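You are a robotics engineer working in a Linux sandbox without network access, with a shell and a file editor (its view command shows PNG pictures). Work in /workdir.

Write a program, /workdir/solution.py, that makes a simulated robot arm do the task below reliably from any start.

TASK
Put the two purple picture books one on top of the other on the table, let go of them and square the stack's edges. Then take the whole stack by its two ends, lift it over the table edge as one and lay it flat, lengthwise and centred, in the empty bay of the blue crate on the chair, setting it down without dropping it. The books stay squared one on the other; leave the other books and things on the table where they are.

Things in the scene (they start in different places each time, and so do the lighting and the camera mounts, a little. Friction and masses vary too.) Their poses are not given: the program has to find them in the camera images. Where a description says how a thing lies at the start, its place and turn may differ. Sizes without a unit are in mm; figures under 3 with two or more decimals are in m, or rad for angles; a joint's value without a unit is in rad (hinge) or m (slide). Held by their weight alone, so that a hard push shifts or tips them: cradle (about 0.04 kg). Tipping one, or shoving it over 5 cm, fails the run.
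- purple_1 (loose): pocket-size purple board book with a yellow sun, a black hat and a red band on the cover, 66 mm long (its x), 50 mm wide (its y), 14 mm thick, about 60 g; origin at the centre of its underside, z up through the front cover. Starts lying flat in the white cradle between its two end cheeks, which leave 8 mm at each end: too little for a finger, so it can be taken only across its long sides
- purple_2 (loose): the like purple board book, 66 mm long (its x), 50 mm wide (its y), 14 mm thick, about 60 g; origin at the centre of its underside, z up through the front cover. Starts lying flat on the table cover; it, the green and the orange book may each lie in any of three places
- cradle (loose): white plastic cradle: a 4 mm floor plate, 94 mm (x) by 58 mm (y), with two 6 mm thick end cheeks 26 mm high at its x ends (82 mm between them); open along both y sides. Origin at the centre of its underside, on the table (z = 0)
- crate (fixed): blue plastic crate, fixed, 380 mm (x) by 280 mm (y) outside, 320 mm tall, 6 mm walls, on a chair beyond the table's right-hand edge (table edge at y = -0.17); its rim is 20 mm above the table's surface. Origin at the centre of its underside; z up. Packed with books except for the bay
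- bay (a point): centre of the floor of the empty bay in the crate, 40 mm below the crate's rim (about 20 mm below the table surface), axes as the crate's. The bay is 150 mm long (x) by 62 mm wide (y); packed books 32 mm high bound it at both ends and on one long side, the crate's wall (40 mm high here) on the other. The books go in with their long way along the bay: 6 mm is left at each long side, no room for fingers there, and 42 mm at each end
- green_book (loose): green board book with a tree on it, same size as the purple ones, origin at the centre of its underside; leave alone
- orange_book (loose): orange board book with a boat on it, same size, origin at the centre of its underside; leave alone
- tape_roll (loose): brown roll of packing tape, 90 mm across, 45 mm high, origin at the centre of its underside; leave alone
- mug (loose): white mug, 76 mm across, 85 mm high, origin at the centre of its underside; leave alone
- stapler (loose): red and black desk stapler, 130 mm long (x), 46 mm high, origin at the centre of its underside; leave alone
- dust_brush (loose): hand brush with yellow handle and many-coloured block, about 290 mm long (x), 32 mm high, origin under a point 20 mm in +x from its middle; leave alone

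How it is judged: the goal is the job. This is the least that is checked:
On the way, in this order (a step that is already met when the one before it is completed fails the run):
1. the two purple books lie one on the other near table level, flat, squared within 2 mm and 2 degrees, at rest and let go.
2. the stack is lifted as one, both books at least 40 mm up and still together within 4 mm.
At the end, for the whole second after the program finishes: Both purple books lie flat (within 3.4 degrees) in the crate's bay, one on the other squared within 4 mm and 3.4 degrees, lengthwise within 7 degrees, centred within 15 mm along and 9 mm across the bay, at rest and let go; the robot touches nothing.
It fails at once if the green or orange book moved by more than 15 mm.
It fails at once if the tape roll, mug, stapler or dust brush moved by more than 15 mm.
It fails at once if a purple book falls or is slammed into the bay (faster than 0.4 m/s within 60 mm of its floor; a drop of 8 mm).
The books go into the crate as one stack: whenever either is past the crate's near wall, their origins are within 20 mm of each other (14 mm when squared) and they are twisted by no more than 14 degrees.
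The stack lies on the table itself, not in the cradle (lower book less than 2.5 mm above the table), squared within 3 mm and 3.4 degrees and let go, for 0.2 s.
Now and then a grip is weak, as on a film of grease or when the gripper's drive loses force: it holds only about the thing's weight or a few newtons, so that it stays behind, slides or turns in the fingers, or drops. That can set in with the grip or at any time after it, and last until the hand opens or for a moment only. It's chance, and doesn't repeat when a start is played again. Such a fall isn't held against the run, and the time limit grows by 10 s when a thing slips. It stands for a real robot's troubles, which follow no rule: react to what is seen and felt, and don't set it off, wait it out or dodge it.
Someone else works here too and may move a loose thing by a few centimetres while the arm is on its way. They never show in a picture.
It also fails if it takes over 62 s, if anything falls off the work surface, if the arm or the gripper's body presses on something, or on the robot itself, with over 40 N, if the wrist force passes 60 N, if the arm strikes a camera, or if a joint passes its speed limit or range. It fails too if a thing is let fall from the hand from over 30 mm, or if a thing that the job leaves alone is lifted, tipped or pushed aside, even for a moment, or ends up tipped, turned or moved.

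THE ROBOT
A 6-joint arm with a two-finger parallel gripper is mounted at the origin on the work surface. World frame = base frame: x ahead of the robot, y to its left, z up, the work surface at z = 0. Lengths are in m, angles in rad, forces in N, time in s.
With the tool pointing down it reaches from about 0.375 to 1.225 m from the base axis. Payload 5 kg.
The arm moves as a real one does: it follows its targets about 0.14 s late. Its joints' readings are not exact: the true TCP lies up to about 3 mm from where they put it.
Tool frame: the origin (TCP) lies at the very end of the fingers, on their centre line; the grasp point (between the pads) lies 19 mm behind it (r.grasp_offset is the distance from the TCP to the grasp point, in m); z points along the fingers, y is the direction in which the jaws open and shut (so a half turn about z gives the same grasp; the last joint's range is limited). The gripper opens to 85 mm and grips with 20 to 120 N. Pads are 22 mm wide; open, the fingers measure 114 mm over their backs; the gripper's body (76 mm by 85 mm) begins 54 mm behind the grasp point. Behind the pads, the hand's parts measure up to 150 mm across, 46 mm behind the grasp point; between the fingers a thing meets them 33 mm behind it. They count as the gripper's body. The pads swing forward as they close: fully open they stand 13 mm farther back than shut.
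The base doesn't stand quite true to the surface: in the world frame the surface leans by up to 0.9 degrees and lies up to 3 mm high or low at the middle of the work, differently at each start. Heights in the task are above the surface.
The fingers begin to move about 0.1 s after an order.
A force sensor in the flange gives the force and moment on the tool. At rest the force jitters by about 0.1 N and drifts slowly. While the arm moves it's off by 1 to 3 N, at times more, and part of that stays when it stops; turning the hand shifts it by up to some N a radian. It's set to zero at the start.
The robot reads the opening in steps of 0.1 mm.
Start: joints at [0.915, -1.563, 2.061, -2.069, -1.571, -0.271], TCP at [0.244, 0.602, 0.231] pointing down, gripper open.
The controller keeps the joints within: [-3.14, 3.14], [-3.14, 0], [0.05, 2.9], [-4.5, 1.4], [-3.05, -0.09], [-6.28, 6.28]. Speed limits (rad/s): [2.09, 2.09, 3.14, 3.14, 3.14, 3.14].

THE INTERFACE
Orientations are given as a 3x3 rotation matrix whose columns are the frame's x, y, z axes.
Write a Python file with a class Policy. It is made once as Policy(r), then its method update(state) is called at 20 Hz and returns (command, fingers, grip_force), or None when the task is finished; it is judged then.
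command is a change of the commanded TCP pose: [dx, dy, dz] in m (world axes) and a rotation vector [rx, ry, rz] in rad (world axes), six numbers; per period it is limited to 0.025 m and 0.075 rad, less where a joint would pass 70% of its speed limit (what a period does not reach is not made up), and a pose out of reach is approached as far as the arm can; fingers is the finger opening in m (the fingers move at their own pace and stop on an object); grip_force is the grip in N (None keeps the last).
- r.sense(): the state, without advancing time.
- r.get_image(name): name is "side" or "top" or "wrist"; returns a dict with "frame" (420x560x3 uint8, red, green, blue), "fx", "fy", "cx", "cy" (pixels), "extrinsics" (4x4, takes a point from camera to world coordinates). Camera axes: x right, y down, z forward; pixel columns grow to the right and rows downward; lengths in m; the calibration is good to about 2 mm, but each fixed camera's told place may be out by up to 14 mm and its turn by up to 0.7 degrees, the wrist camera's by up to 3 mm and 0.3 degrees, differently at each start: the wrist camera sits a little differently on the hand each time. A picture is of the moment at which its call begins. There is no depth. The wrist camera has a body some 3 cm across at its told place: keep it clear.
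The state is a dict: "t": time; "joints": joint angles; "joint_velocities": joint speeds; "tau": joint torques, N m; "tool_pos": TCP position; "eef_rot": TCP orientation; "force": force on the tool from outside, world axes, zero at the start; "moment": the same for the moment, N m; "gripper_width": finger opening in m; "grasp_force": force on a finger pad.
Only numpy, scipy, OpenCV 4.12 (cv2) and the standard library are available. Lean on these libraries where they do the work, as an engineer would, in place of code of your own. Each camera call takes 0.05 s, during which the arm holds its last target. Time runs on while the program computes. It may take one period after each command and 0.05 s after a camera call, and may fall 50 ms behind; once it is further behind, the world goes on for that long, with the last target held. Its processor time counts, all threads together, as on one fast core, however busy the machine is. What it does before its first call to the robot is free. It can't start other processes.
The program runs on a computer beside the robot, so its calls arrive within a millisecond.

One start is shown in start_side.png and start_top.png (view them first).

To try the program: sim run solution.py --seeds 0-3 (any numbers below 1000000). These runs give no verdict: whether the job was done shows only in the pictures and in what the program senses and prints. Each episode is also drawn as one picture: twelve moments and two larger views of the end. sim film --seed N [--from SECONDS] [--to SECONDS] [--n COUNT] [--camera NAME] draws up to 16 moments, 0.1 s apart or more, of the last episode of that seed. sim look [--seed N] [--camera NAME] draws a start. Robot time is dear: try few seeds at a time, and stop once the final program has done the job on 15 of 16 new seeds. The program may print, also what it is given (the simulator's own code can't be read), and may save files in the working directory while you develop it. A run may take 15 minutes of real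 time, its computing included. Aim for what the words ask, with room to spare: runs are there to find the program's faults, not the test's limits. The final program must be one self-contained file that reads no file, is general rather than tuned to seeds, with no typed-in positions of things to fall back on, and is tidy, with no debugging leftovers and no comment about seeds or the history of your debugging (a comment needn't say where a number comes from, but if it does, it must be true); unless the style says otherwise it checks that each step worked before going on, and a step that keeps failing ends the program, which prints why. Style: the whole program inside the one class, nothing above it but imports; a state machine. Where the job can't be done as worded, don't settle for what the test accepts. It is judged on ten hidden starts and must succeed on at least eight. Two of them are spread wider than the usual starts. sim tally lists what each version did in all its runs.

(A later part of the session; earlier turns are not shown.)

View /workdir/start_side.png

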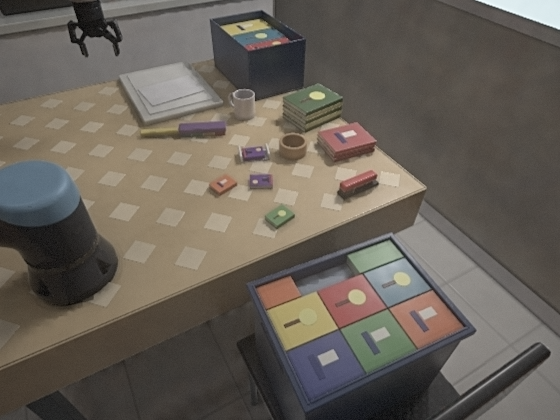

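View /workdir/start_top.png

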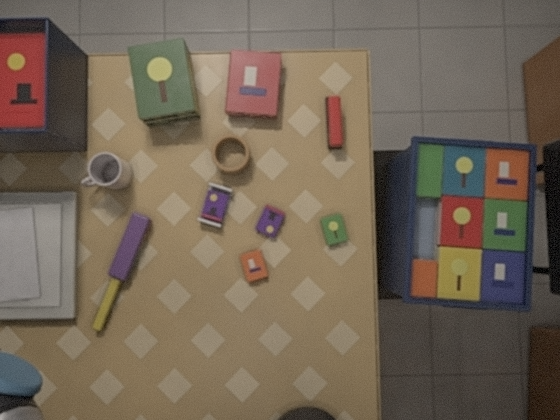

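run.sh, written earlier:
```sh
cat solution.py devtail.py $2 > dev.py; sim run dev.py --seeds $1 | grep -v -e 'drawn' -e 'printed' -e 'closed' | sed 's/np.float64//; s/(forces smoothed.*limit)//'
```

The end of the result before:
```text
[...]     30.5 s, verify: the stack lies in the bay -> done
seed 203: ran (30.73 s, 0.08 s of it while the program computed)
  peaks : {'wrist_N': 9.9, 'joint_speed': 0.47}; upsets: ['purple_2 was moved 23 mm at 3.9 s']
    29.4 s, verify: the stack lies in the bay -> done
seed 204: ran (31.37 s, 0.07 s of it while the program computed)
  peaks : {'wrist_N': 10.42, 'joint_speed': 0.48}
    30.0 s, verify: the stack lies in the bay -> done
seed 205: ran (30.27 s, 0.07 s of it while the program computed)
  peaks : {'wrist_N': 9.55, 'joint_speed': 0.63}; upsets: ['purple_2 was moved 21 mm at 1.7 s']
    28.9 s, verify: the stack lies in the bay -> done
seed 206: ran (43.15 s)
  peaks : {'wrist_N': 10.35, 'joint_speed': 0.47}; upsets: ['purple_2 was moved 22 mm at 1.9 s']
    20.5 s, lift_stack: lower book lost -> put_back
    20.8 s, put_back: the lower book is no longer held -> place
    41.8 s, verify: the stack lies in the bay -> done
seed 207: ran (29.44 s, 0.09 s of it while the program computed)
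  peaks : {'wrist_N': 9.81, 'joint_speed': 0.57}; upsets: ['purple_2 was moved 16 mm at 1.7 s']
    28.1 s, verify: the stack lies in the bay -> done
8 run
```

```bash
cd /workdir; sim run solution.py --seeds 208-215 | sed 's/(forces smoothed.*limit)//' | grep -v -e drawn -e printed; python3 - <<'E'
import cv2,glob,numpy as np
fs=sorted(glob.glob('pics/film_*'),key=lambda f:f[-7:]);print(len(fs))
o=[]
for f in fs:
    m=cv2.imread(f);e=m[675:1125];r=cv2.resize(e,(640,240),interpolation=cv2.INTER_AREA);cv2.putText(r,f[-7:-4],(5,230),0,.7,(0,255,255),2);o.append(r)
while len(o)%3:o.append(o[0]*0)
cv2.imwrite('m.png',np.vstack([np.hstack(o[i:i+3]) for i in range(0,len(o),3)]))
E
sim film --seed 206 --from 19.8 --to 27 --n 16 --camera wrist; cp pics/$(ls -t pics | head -1) m2.png
```

View /workdir/m.png

View /workdir/m2.png

```text
seed 208: ran (30.33 s, 0.08 s of it while the program computed)
  peaks : {'wrist_N': 9.28, 'joint_speed': 0.47}
    29.0 s, verify: the stack lies in the bay -> done
seed 209: ran (40.45 s, 0.1 s of it while the program computed)
  peaks : {'wrist_N': 11.3, 'joint_speed': 0.5}
    21.8 s, lift_stack: slipping -> put_back
    39.1 s, verify: the stack lies in the bay -> done
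seed 210: ran (30.07 s, 0.12 s of it while the program computed)
  peaks : {'wrist_N': 11.31, 'joint_speed': 0.49}; upsets: ['purple_2 was moved 23 mm at 2.4 s']
    28.7 s, verify: the stack lies in the bay -> done
seed 211: ran (32.42 s, 0.07 s of it while the program computed)
  peaks : {'wrist_N': 9.96, 'joint_speed': 0.54}; upsets: ['purple_2 was moved 22 mm at 1.7 s']
    31.1 s, verify: the stack lies in the bay -> done
seed 212: ran (29.96 s, 0.06 s of it while the program computed)
  peaks : {'wrist_N': 10.39, 'joint_speed': 0.5}
    28.6 s, verify: the stack lies in the bay -> done
seed 213: ran (36.11 s, 0.16 s of it while the program computed)
  peaks : {'wrist_N': 15.55, 'joint_speed': 0.56}
    8.4 s, pick: slipping -> put_back
    34.8 s, verify: the stack lies in the bay -> done
seed 214: ran (40.72 s, 0.12 s of it while the program computed)
  peaks : {'wrist_N': 10.65, 'joint_speed': 0.55}; upsets: ['purple_2 was moved 24 mm at 3.6 s']
    21.5 s, lift_stack: slipping -> put_back
    39.4 s, verify: the stack lies in the bay -> done
seed 215: ran (31.17 s, 0.22 s of it while the program computed)
  peaks : {'wrist_N': 12.45, 'joint_speed': 0.49}; upsets: ['purple_2 was moved 25 mm at 3.9 s']
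    29.8 s, verify: the stack lies in the bay -> done
8 run
16
picture: /workdir/pics/part_3_206.png
```

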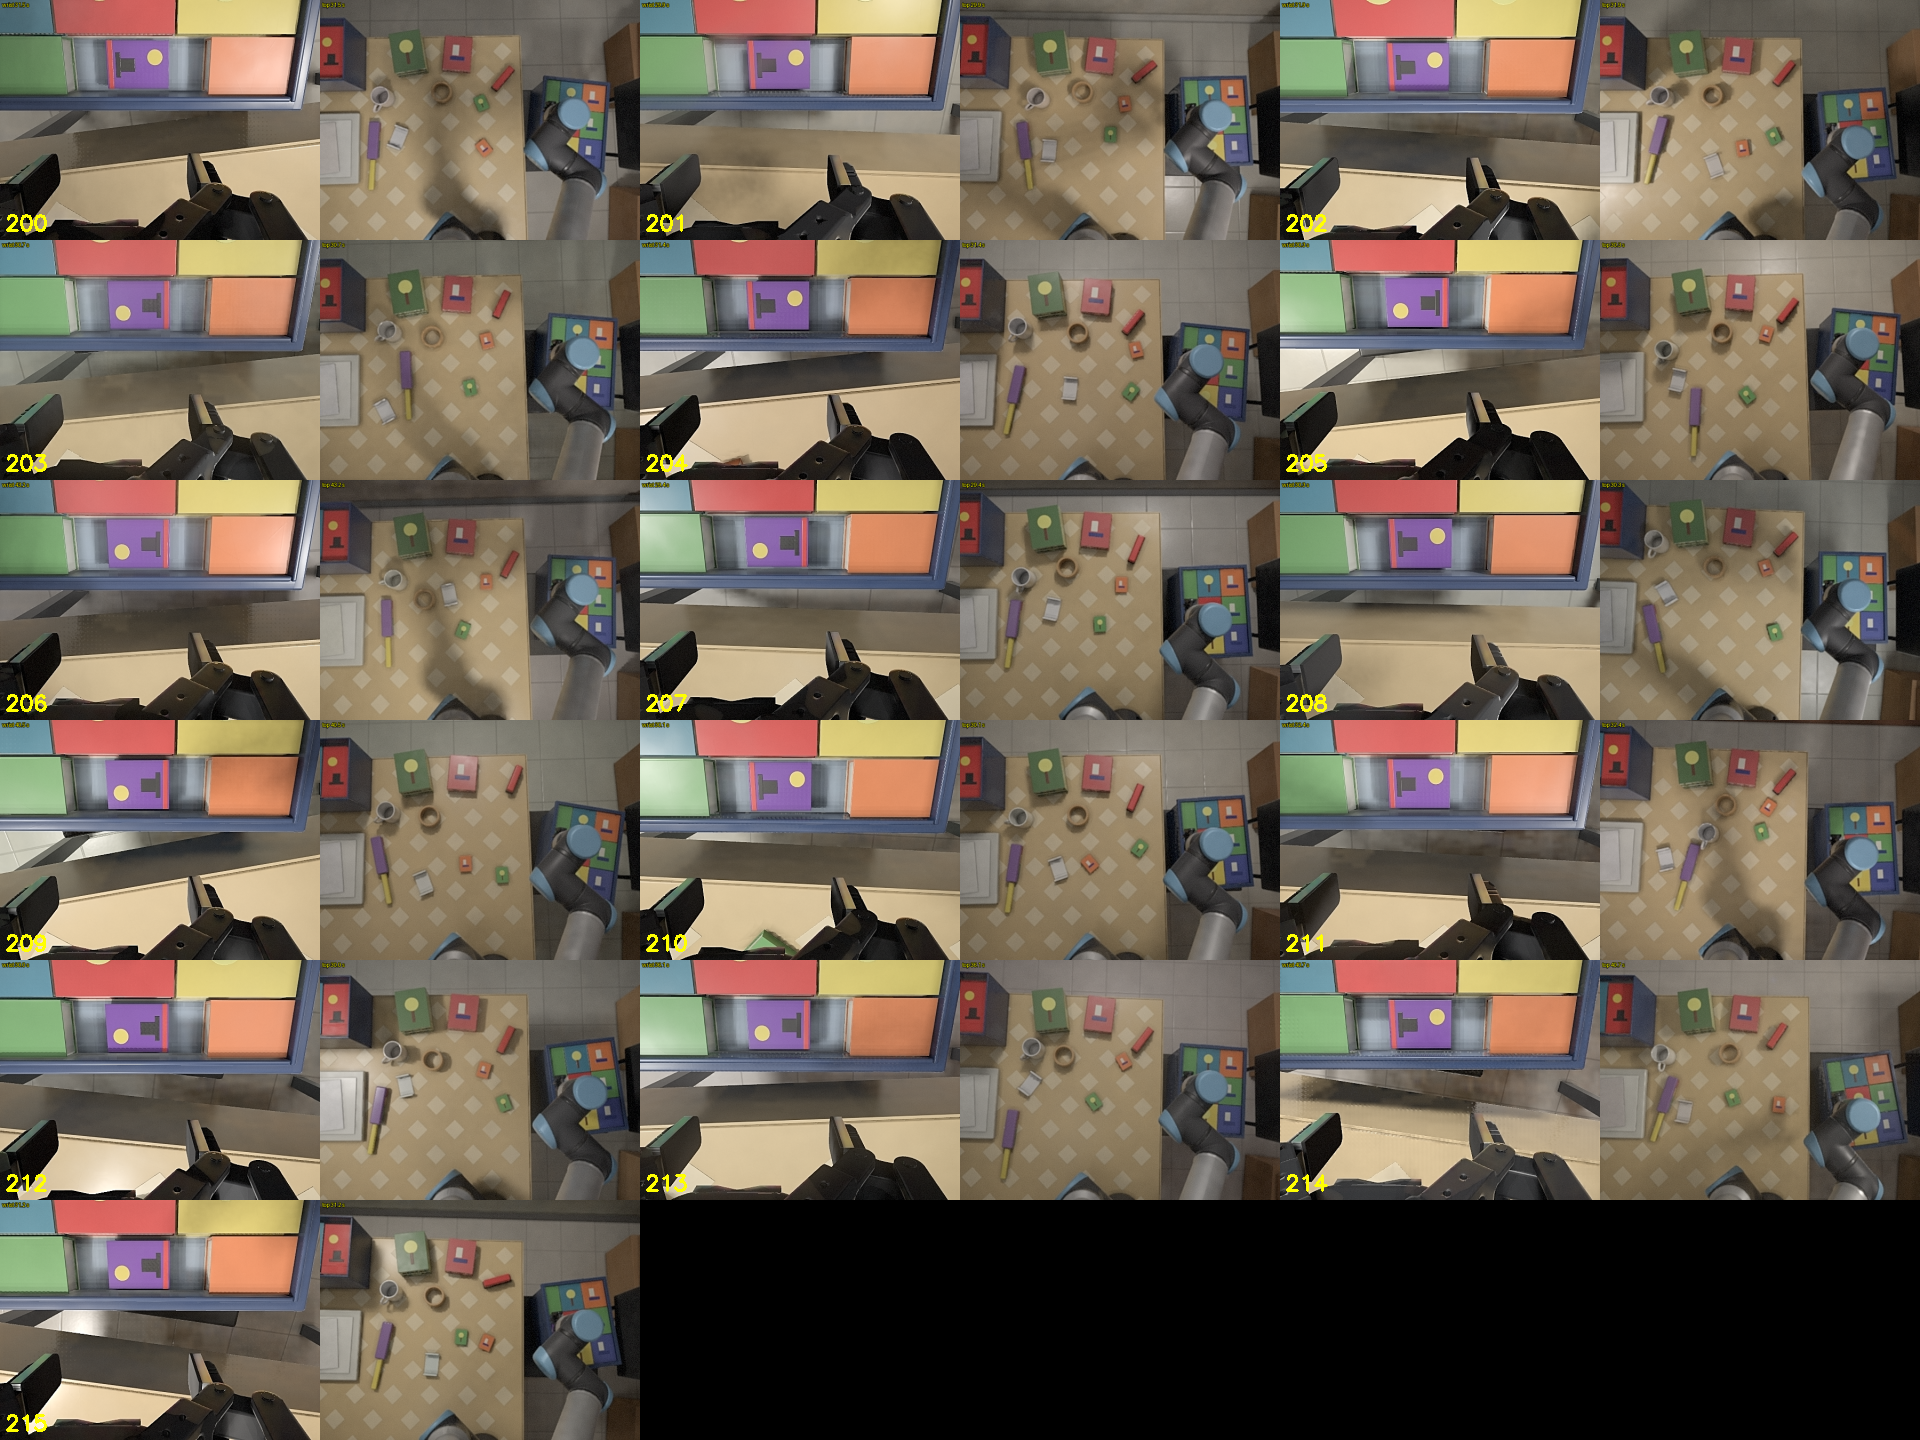

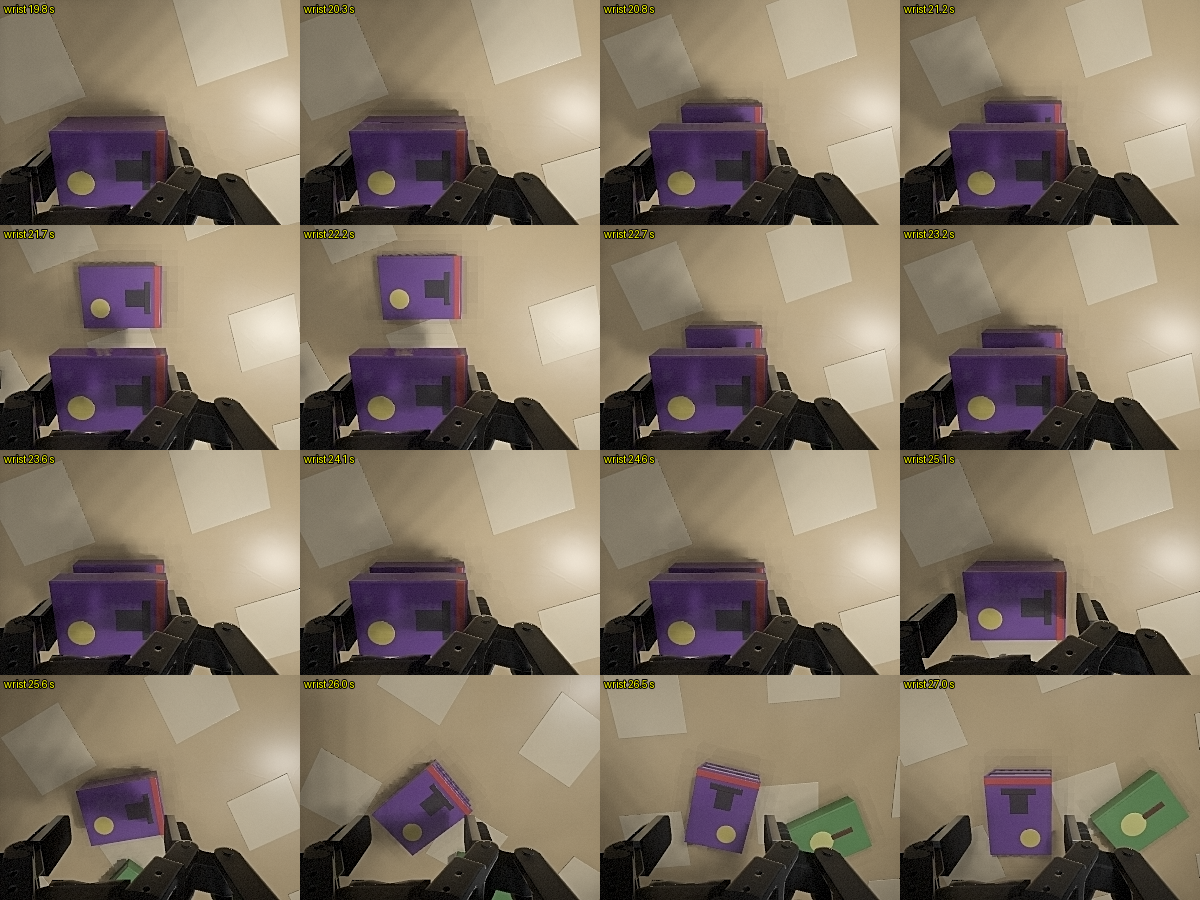

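```bash
cd /workdir; for s in $(seq 200 215); do f=$(sim look --seed $s --camera top | awk '{print $2}'); mv $f lk/s$s.png; done; python3 - <<'E'
import cv2,glob,numpy as np
o=[]
for s in range(200,216):
    a=cv2.imread(f'lk/s{s}.png');b=cv2.resize(cv2.imread(glob.glob(f'pics/film_*_{s}.png')[0])[675:1125,600:],(560,420),interpolation=cv2.INTER_AREA)
    g=lambda x:(lambda y:cv2.GaussianBlur(y,(0,0),1)-cv2.GaussianBlur(y,(0,0),10))(np.log(cv2.cvtColor(x,6).astype('f4')+15))
    A,B=g(a),g(b);r=np.clip(128+260*np.dstack([B,B,A]),0,255).astype('u1')[50:380,40:400].copy();cv2.putText(r,str(s),(5,320),0,.7,(0,255,255),2);o.append(cv2.resize(r,None,fx=1.25,fy=1.25))
cv2.imwrite('m.png',np.vstack([np.hstack(o[i:i+4]) for i in range(0,16,4)]))
E
sim tally | tail -8; grep -n -i -e seed -e debug -e 'open(' solution.py
```

View /workdir/m.png

```text
version 16, dev.py: 1 runs, on seeds 36; peak wrist force 13 N, highest fall 0 mm, largest shift of a thing to be left alone 0 mm
version 17, dev.py: 1 runs, on seeds 37; peak wrist force 10 N, highest fall 25 mm, largest shift of a thing to be left alone 1 mm
version 18, dev.py: 6 runs, on seeds 40-45; peak wrist force 13 N, highest fall 0 mm, largest shift of a thing to be left alone 0 mm
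version 19, dev.py: 4 runs, on seeds 106,108-109,122; peak wrist force 57 N, highest fall 0 mm, largest shift of a thing to be left alone 0 mm
version 20, dev.py: 2 runs, on seeds 106,109; peak wrist force 11 N, highest fall 0 mm, largest shift of a thing to be left alone 0 mm
version 21, dev.py: 1 runs, on seeds 46; peak wrist force 12 N, highest fall 0 mm, largest shift of a thing to be left alone 0 mm
version 22, dev.py: 1 runs, on seeds 47; peak wrist force 14 N, highest fall 0 mm, largest shift of a thing to be left alone 0 mm
version 23, solution.py as it stands: 16 runs, on seeds 200-215; peak wrist force 16 N, highest fall 4 mm, largest shift of a thing to be left alone 1 mm
```

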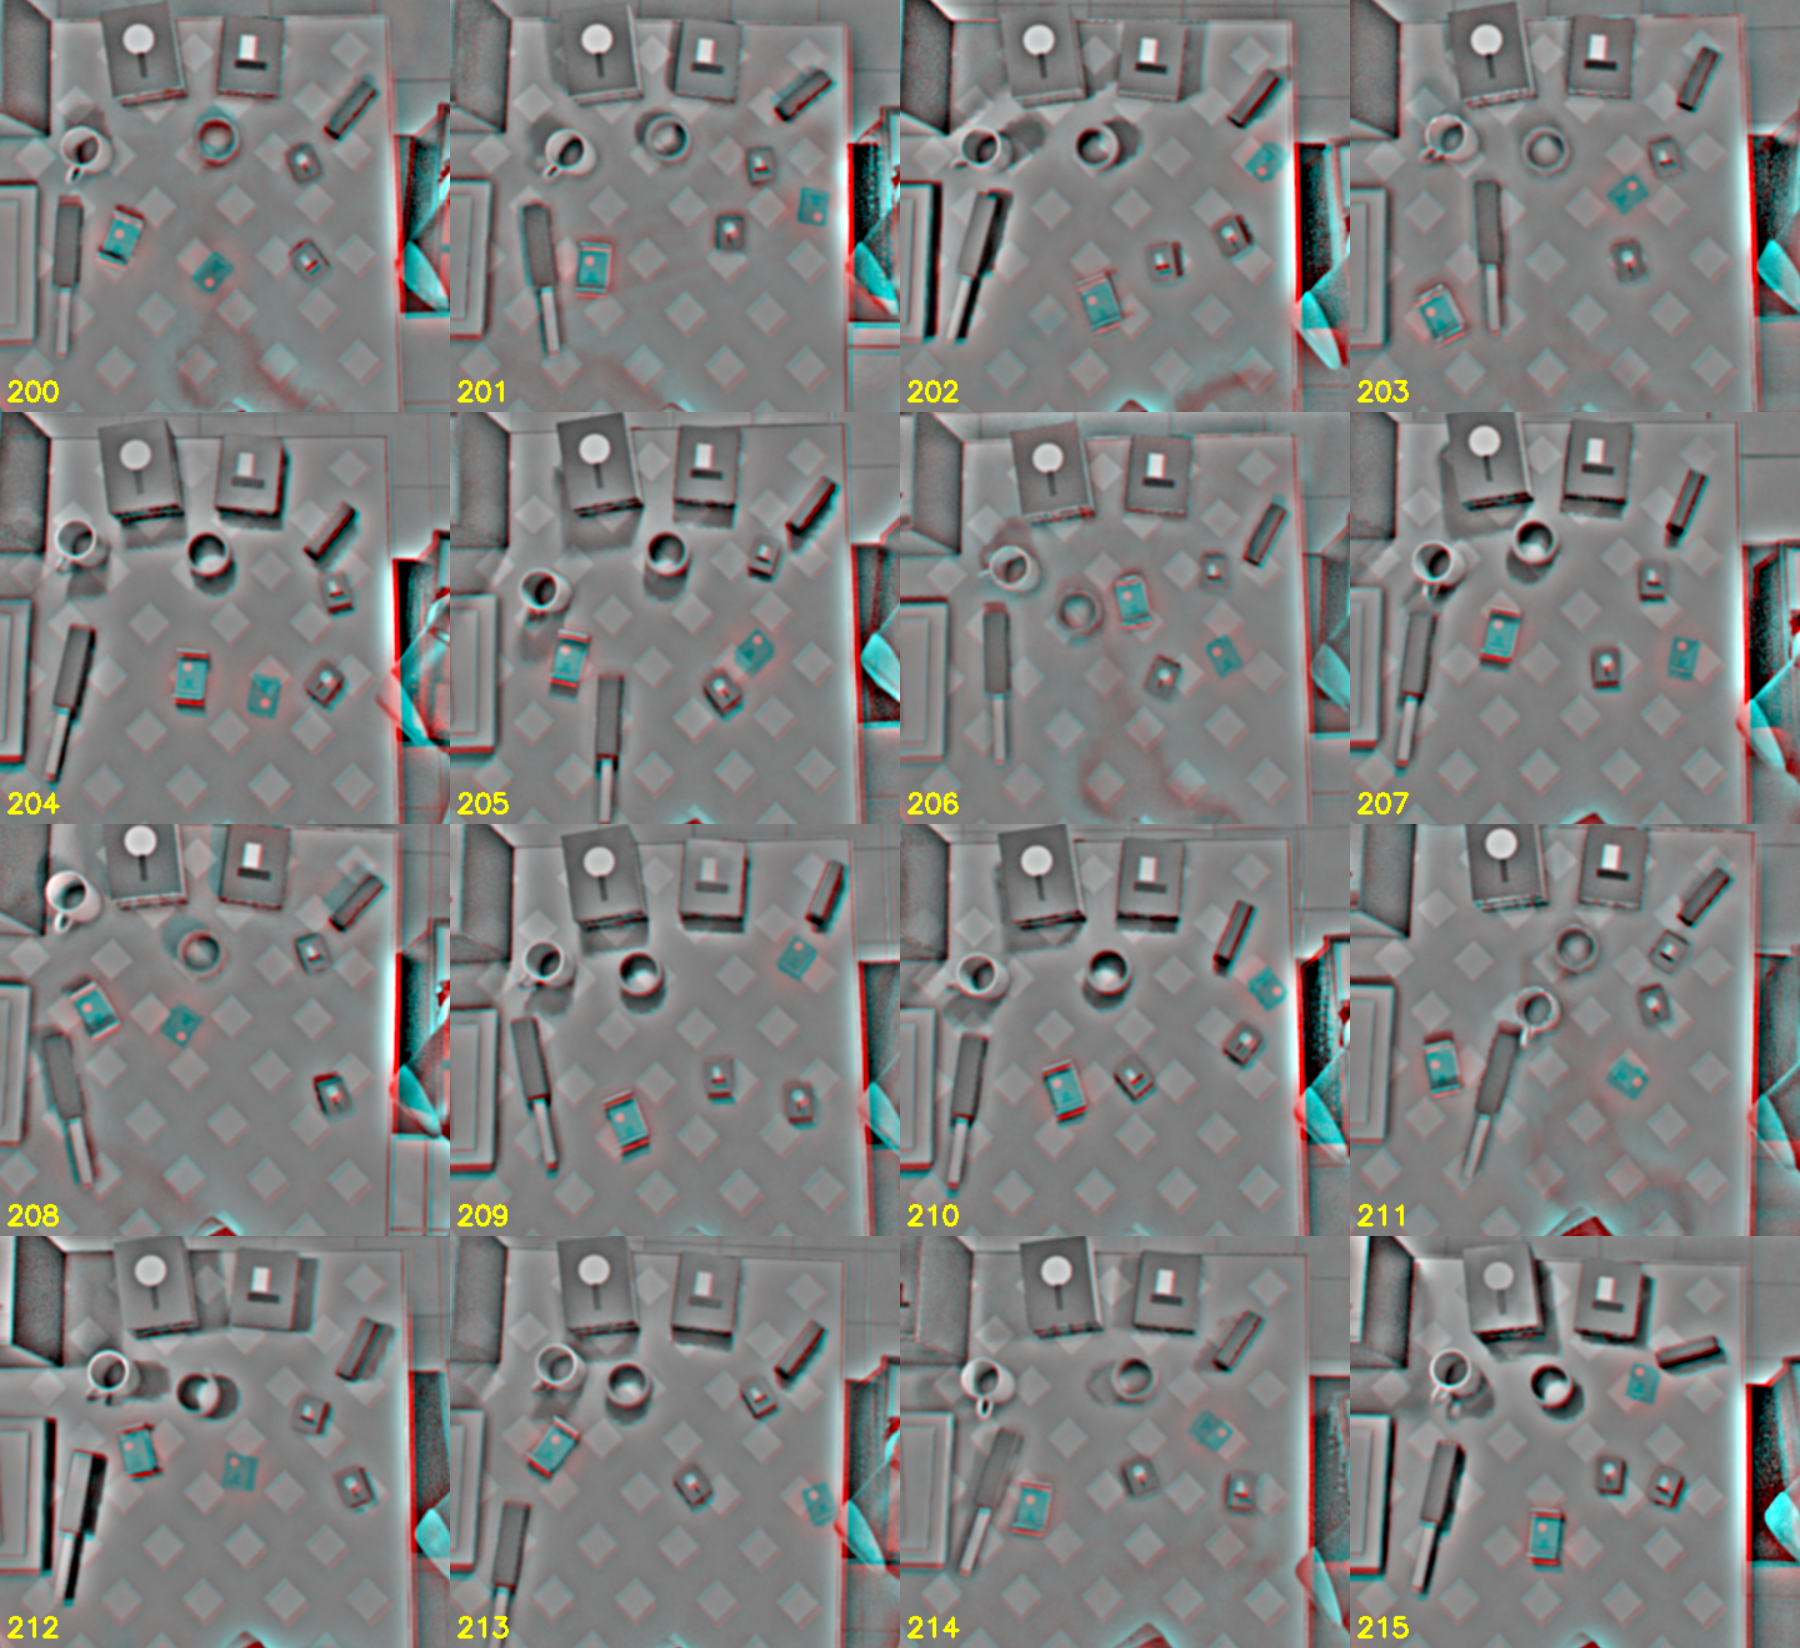

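```bash
cd /workdir; sim tally; rm -rf d lk o_*.txt i_*.py __pycache__ m.png m2.png a.py b.py c.py e.py f.py g.py h.py cl.py ed.py ev.py fin.py gl.py lk.py off.py prof.py sag.py show.py vis.py probe.py inj.py dev.py devtail.py run.sh; ls
```

```text
versions 1-11: 32 runs
version 12, dev.py: 1 runs, on seeds 32; peak wrist force 10 N, highest fall 15 mm, largest shift of a thing to be left alone 0 mm
version 13, dev.py: 1 runs, on seeds 33; peak wrist force 11 N, highest fall 34 mm, largest shift of a thing to be left alone 0 mm
version 14, dev.py: 1 runs, on seeds 34; peak wrist force 10 N, highest fall 26 mm, largest shift of a thing to be left alone 0 mm
version 15, dev.py: 1 runs, on seeds 35; peak wrist force 16 N, highest fall 0 mm, largest shift of a thing to be left alone 0 mm
version 16, dev.py: 1 runs, on seeds 36; peak wrist force 13 N, highest fall 0 mm, largest shift of a thing to be left alone 0 mm
version 17, dev.py: 1 runs, on seeds 37; peak wrist force 10 N, highest fall 25 mm, largest shift of a thing to be left alone 1 mm
version 18, dev.py: 6 runs, on seeds 40-45; peak wrist force 13 N, highest fall 0 mm, largest shift of a thing to be left alone 0 mm
version 19, dev.py: 4 runs, on seeds 106,108-109,122; peak wrist force 57 N, highest fall 0 mm, largest shift of a thing to be left alone 0 mm
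version 20, dev.py: 2 runs, on seeds 106,109; peak wrist force 11 N, highest fall 0 mm, largest shift of a thing to be left alone 0 mm
version 21, dev.py: 1 runs, on seeds 46; peak wrist force 12 N, highest fall 0 mm, largest shift of a thing to be left alone 0 mm
version 22, dev.py: 1 runs, on seeds 47; peak wrist force 14 N, highest fall 0 mm, largest shift of a thing to be left alone 0 mm
version 23, solution.py as it stands: 16 runs, on seeds 200-215; peak wrist force 16 N, highest fall 4 mm, largest shift of a thing to be left alone 1 mm
pics
solution.py
start_side.png
start_top.png
```

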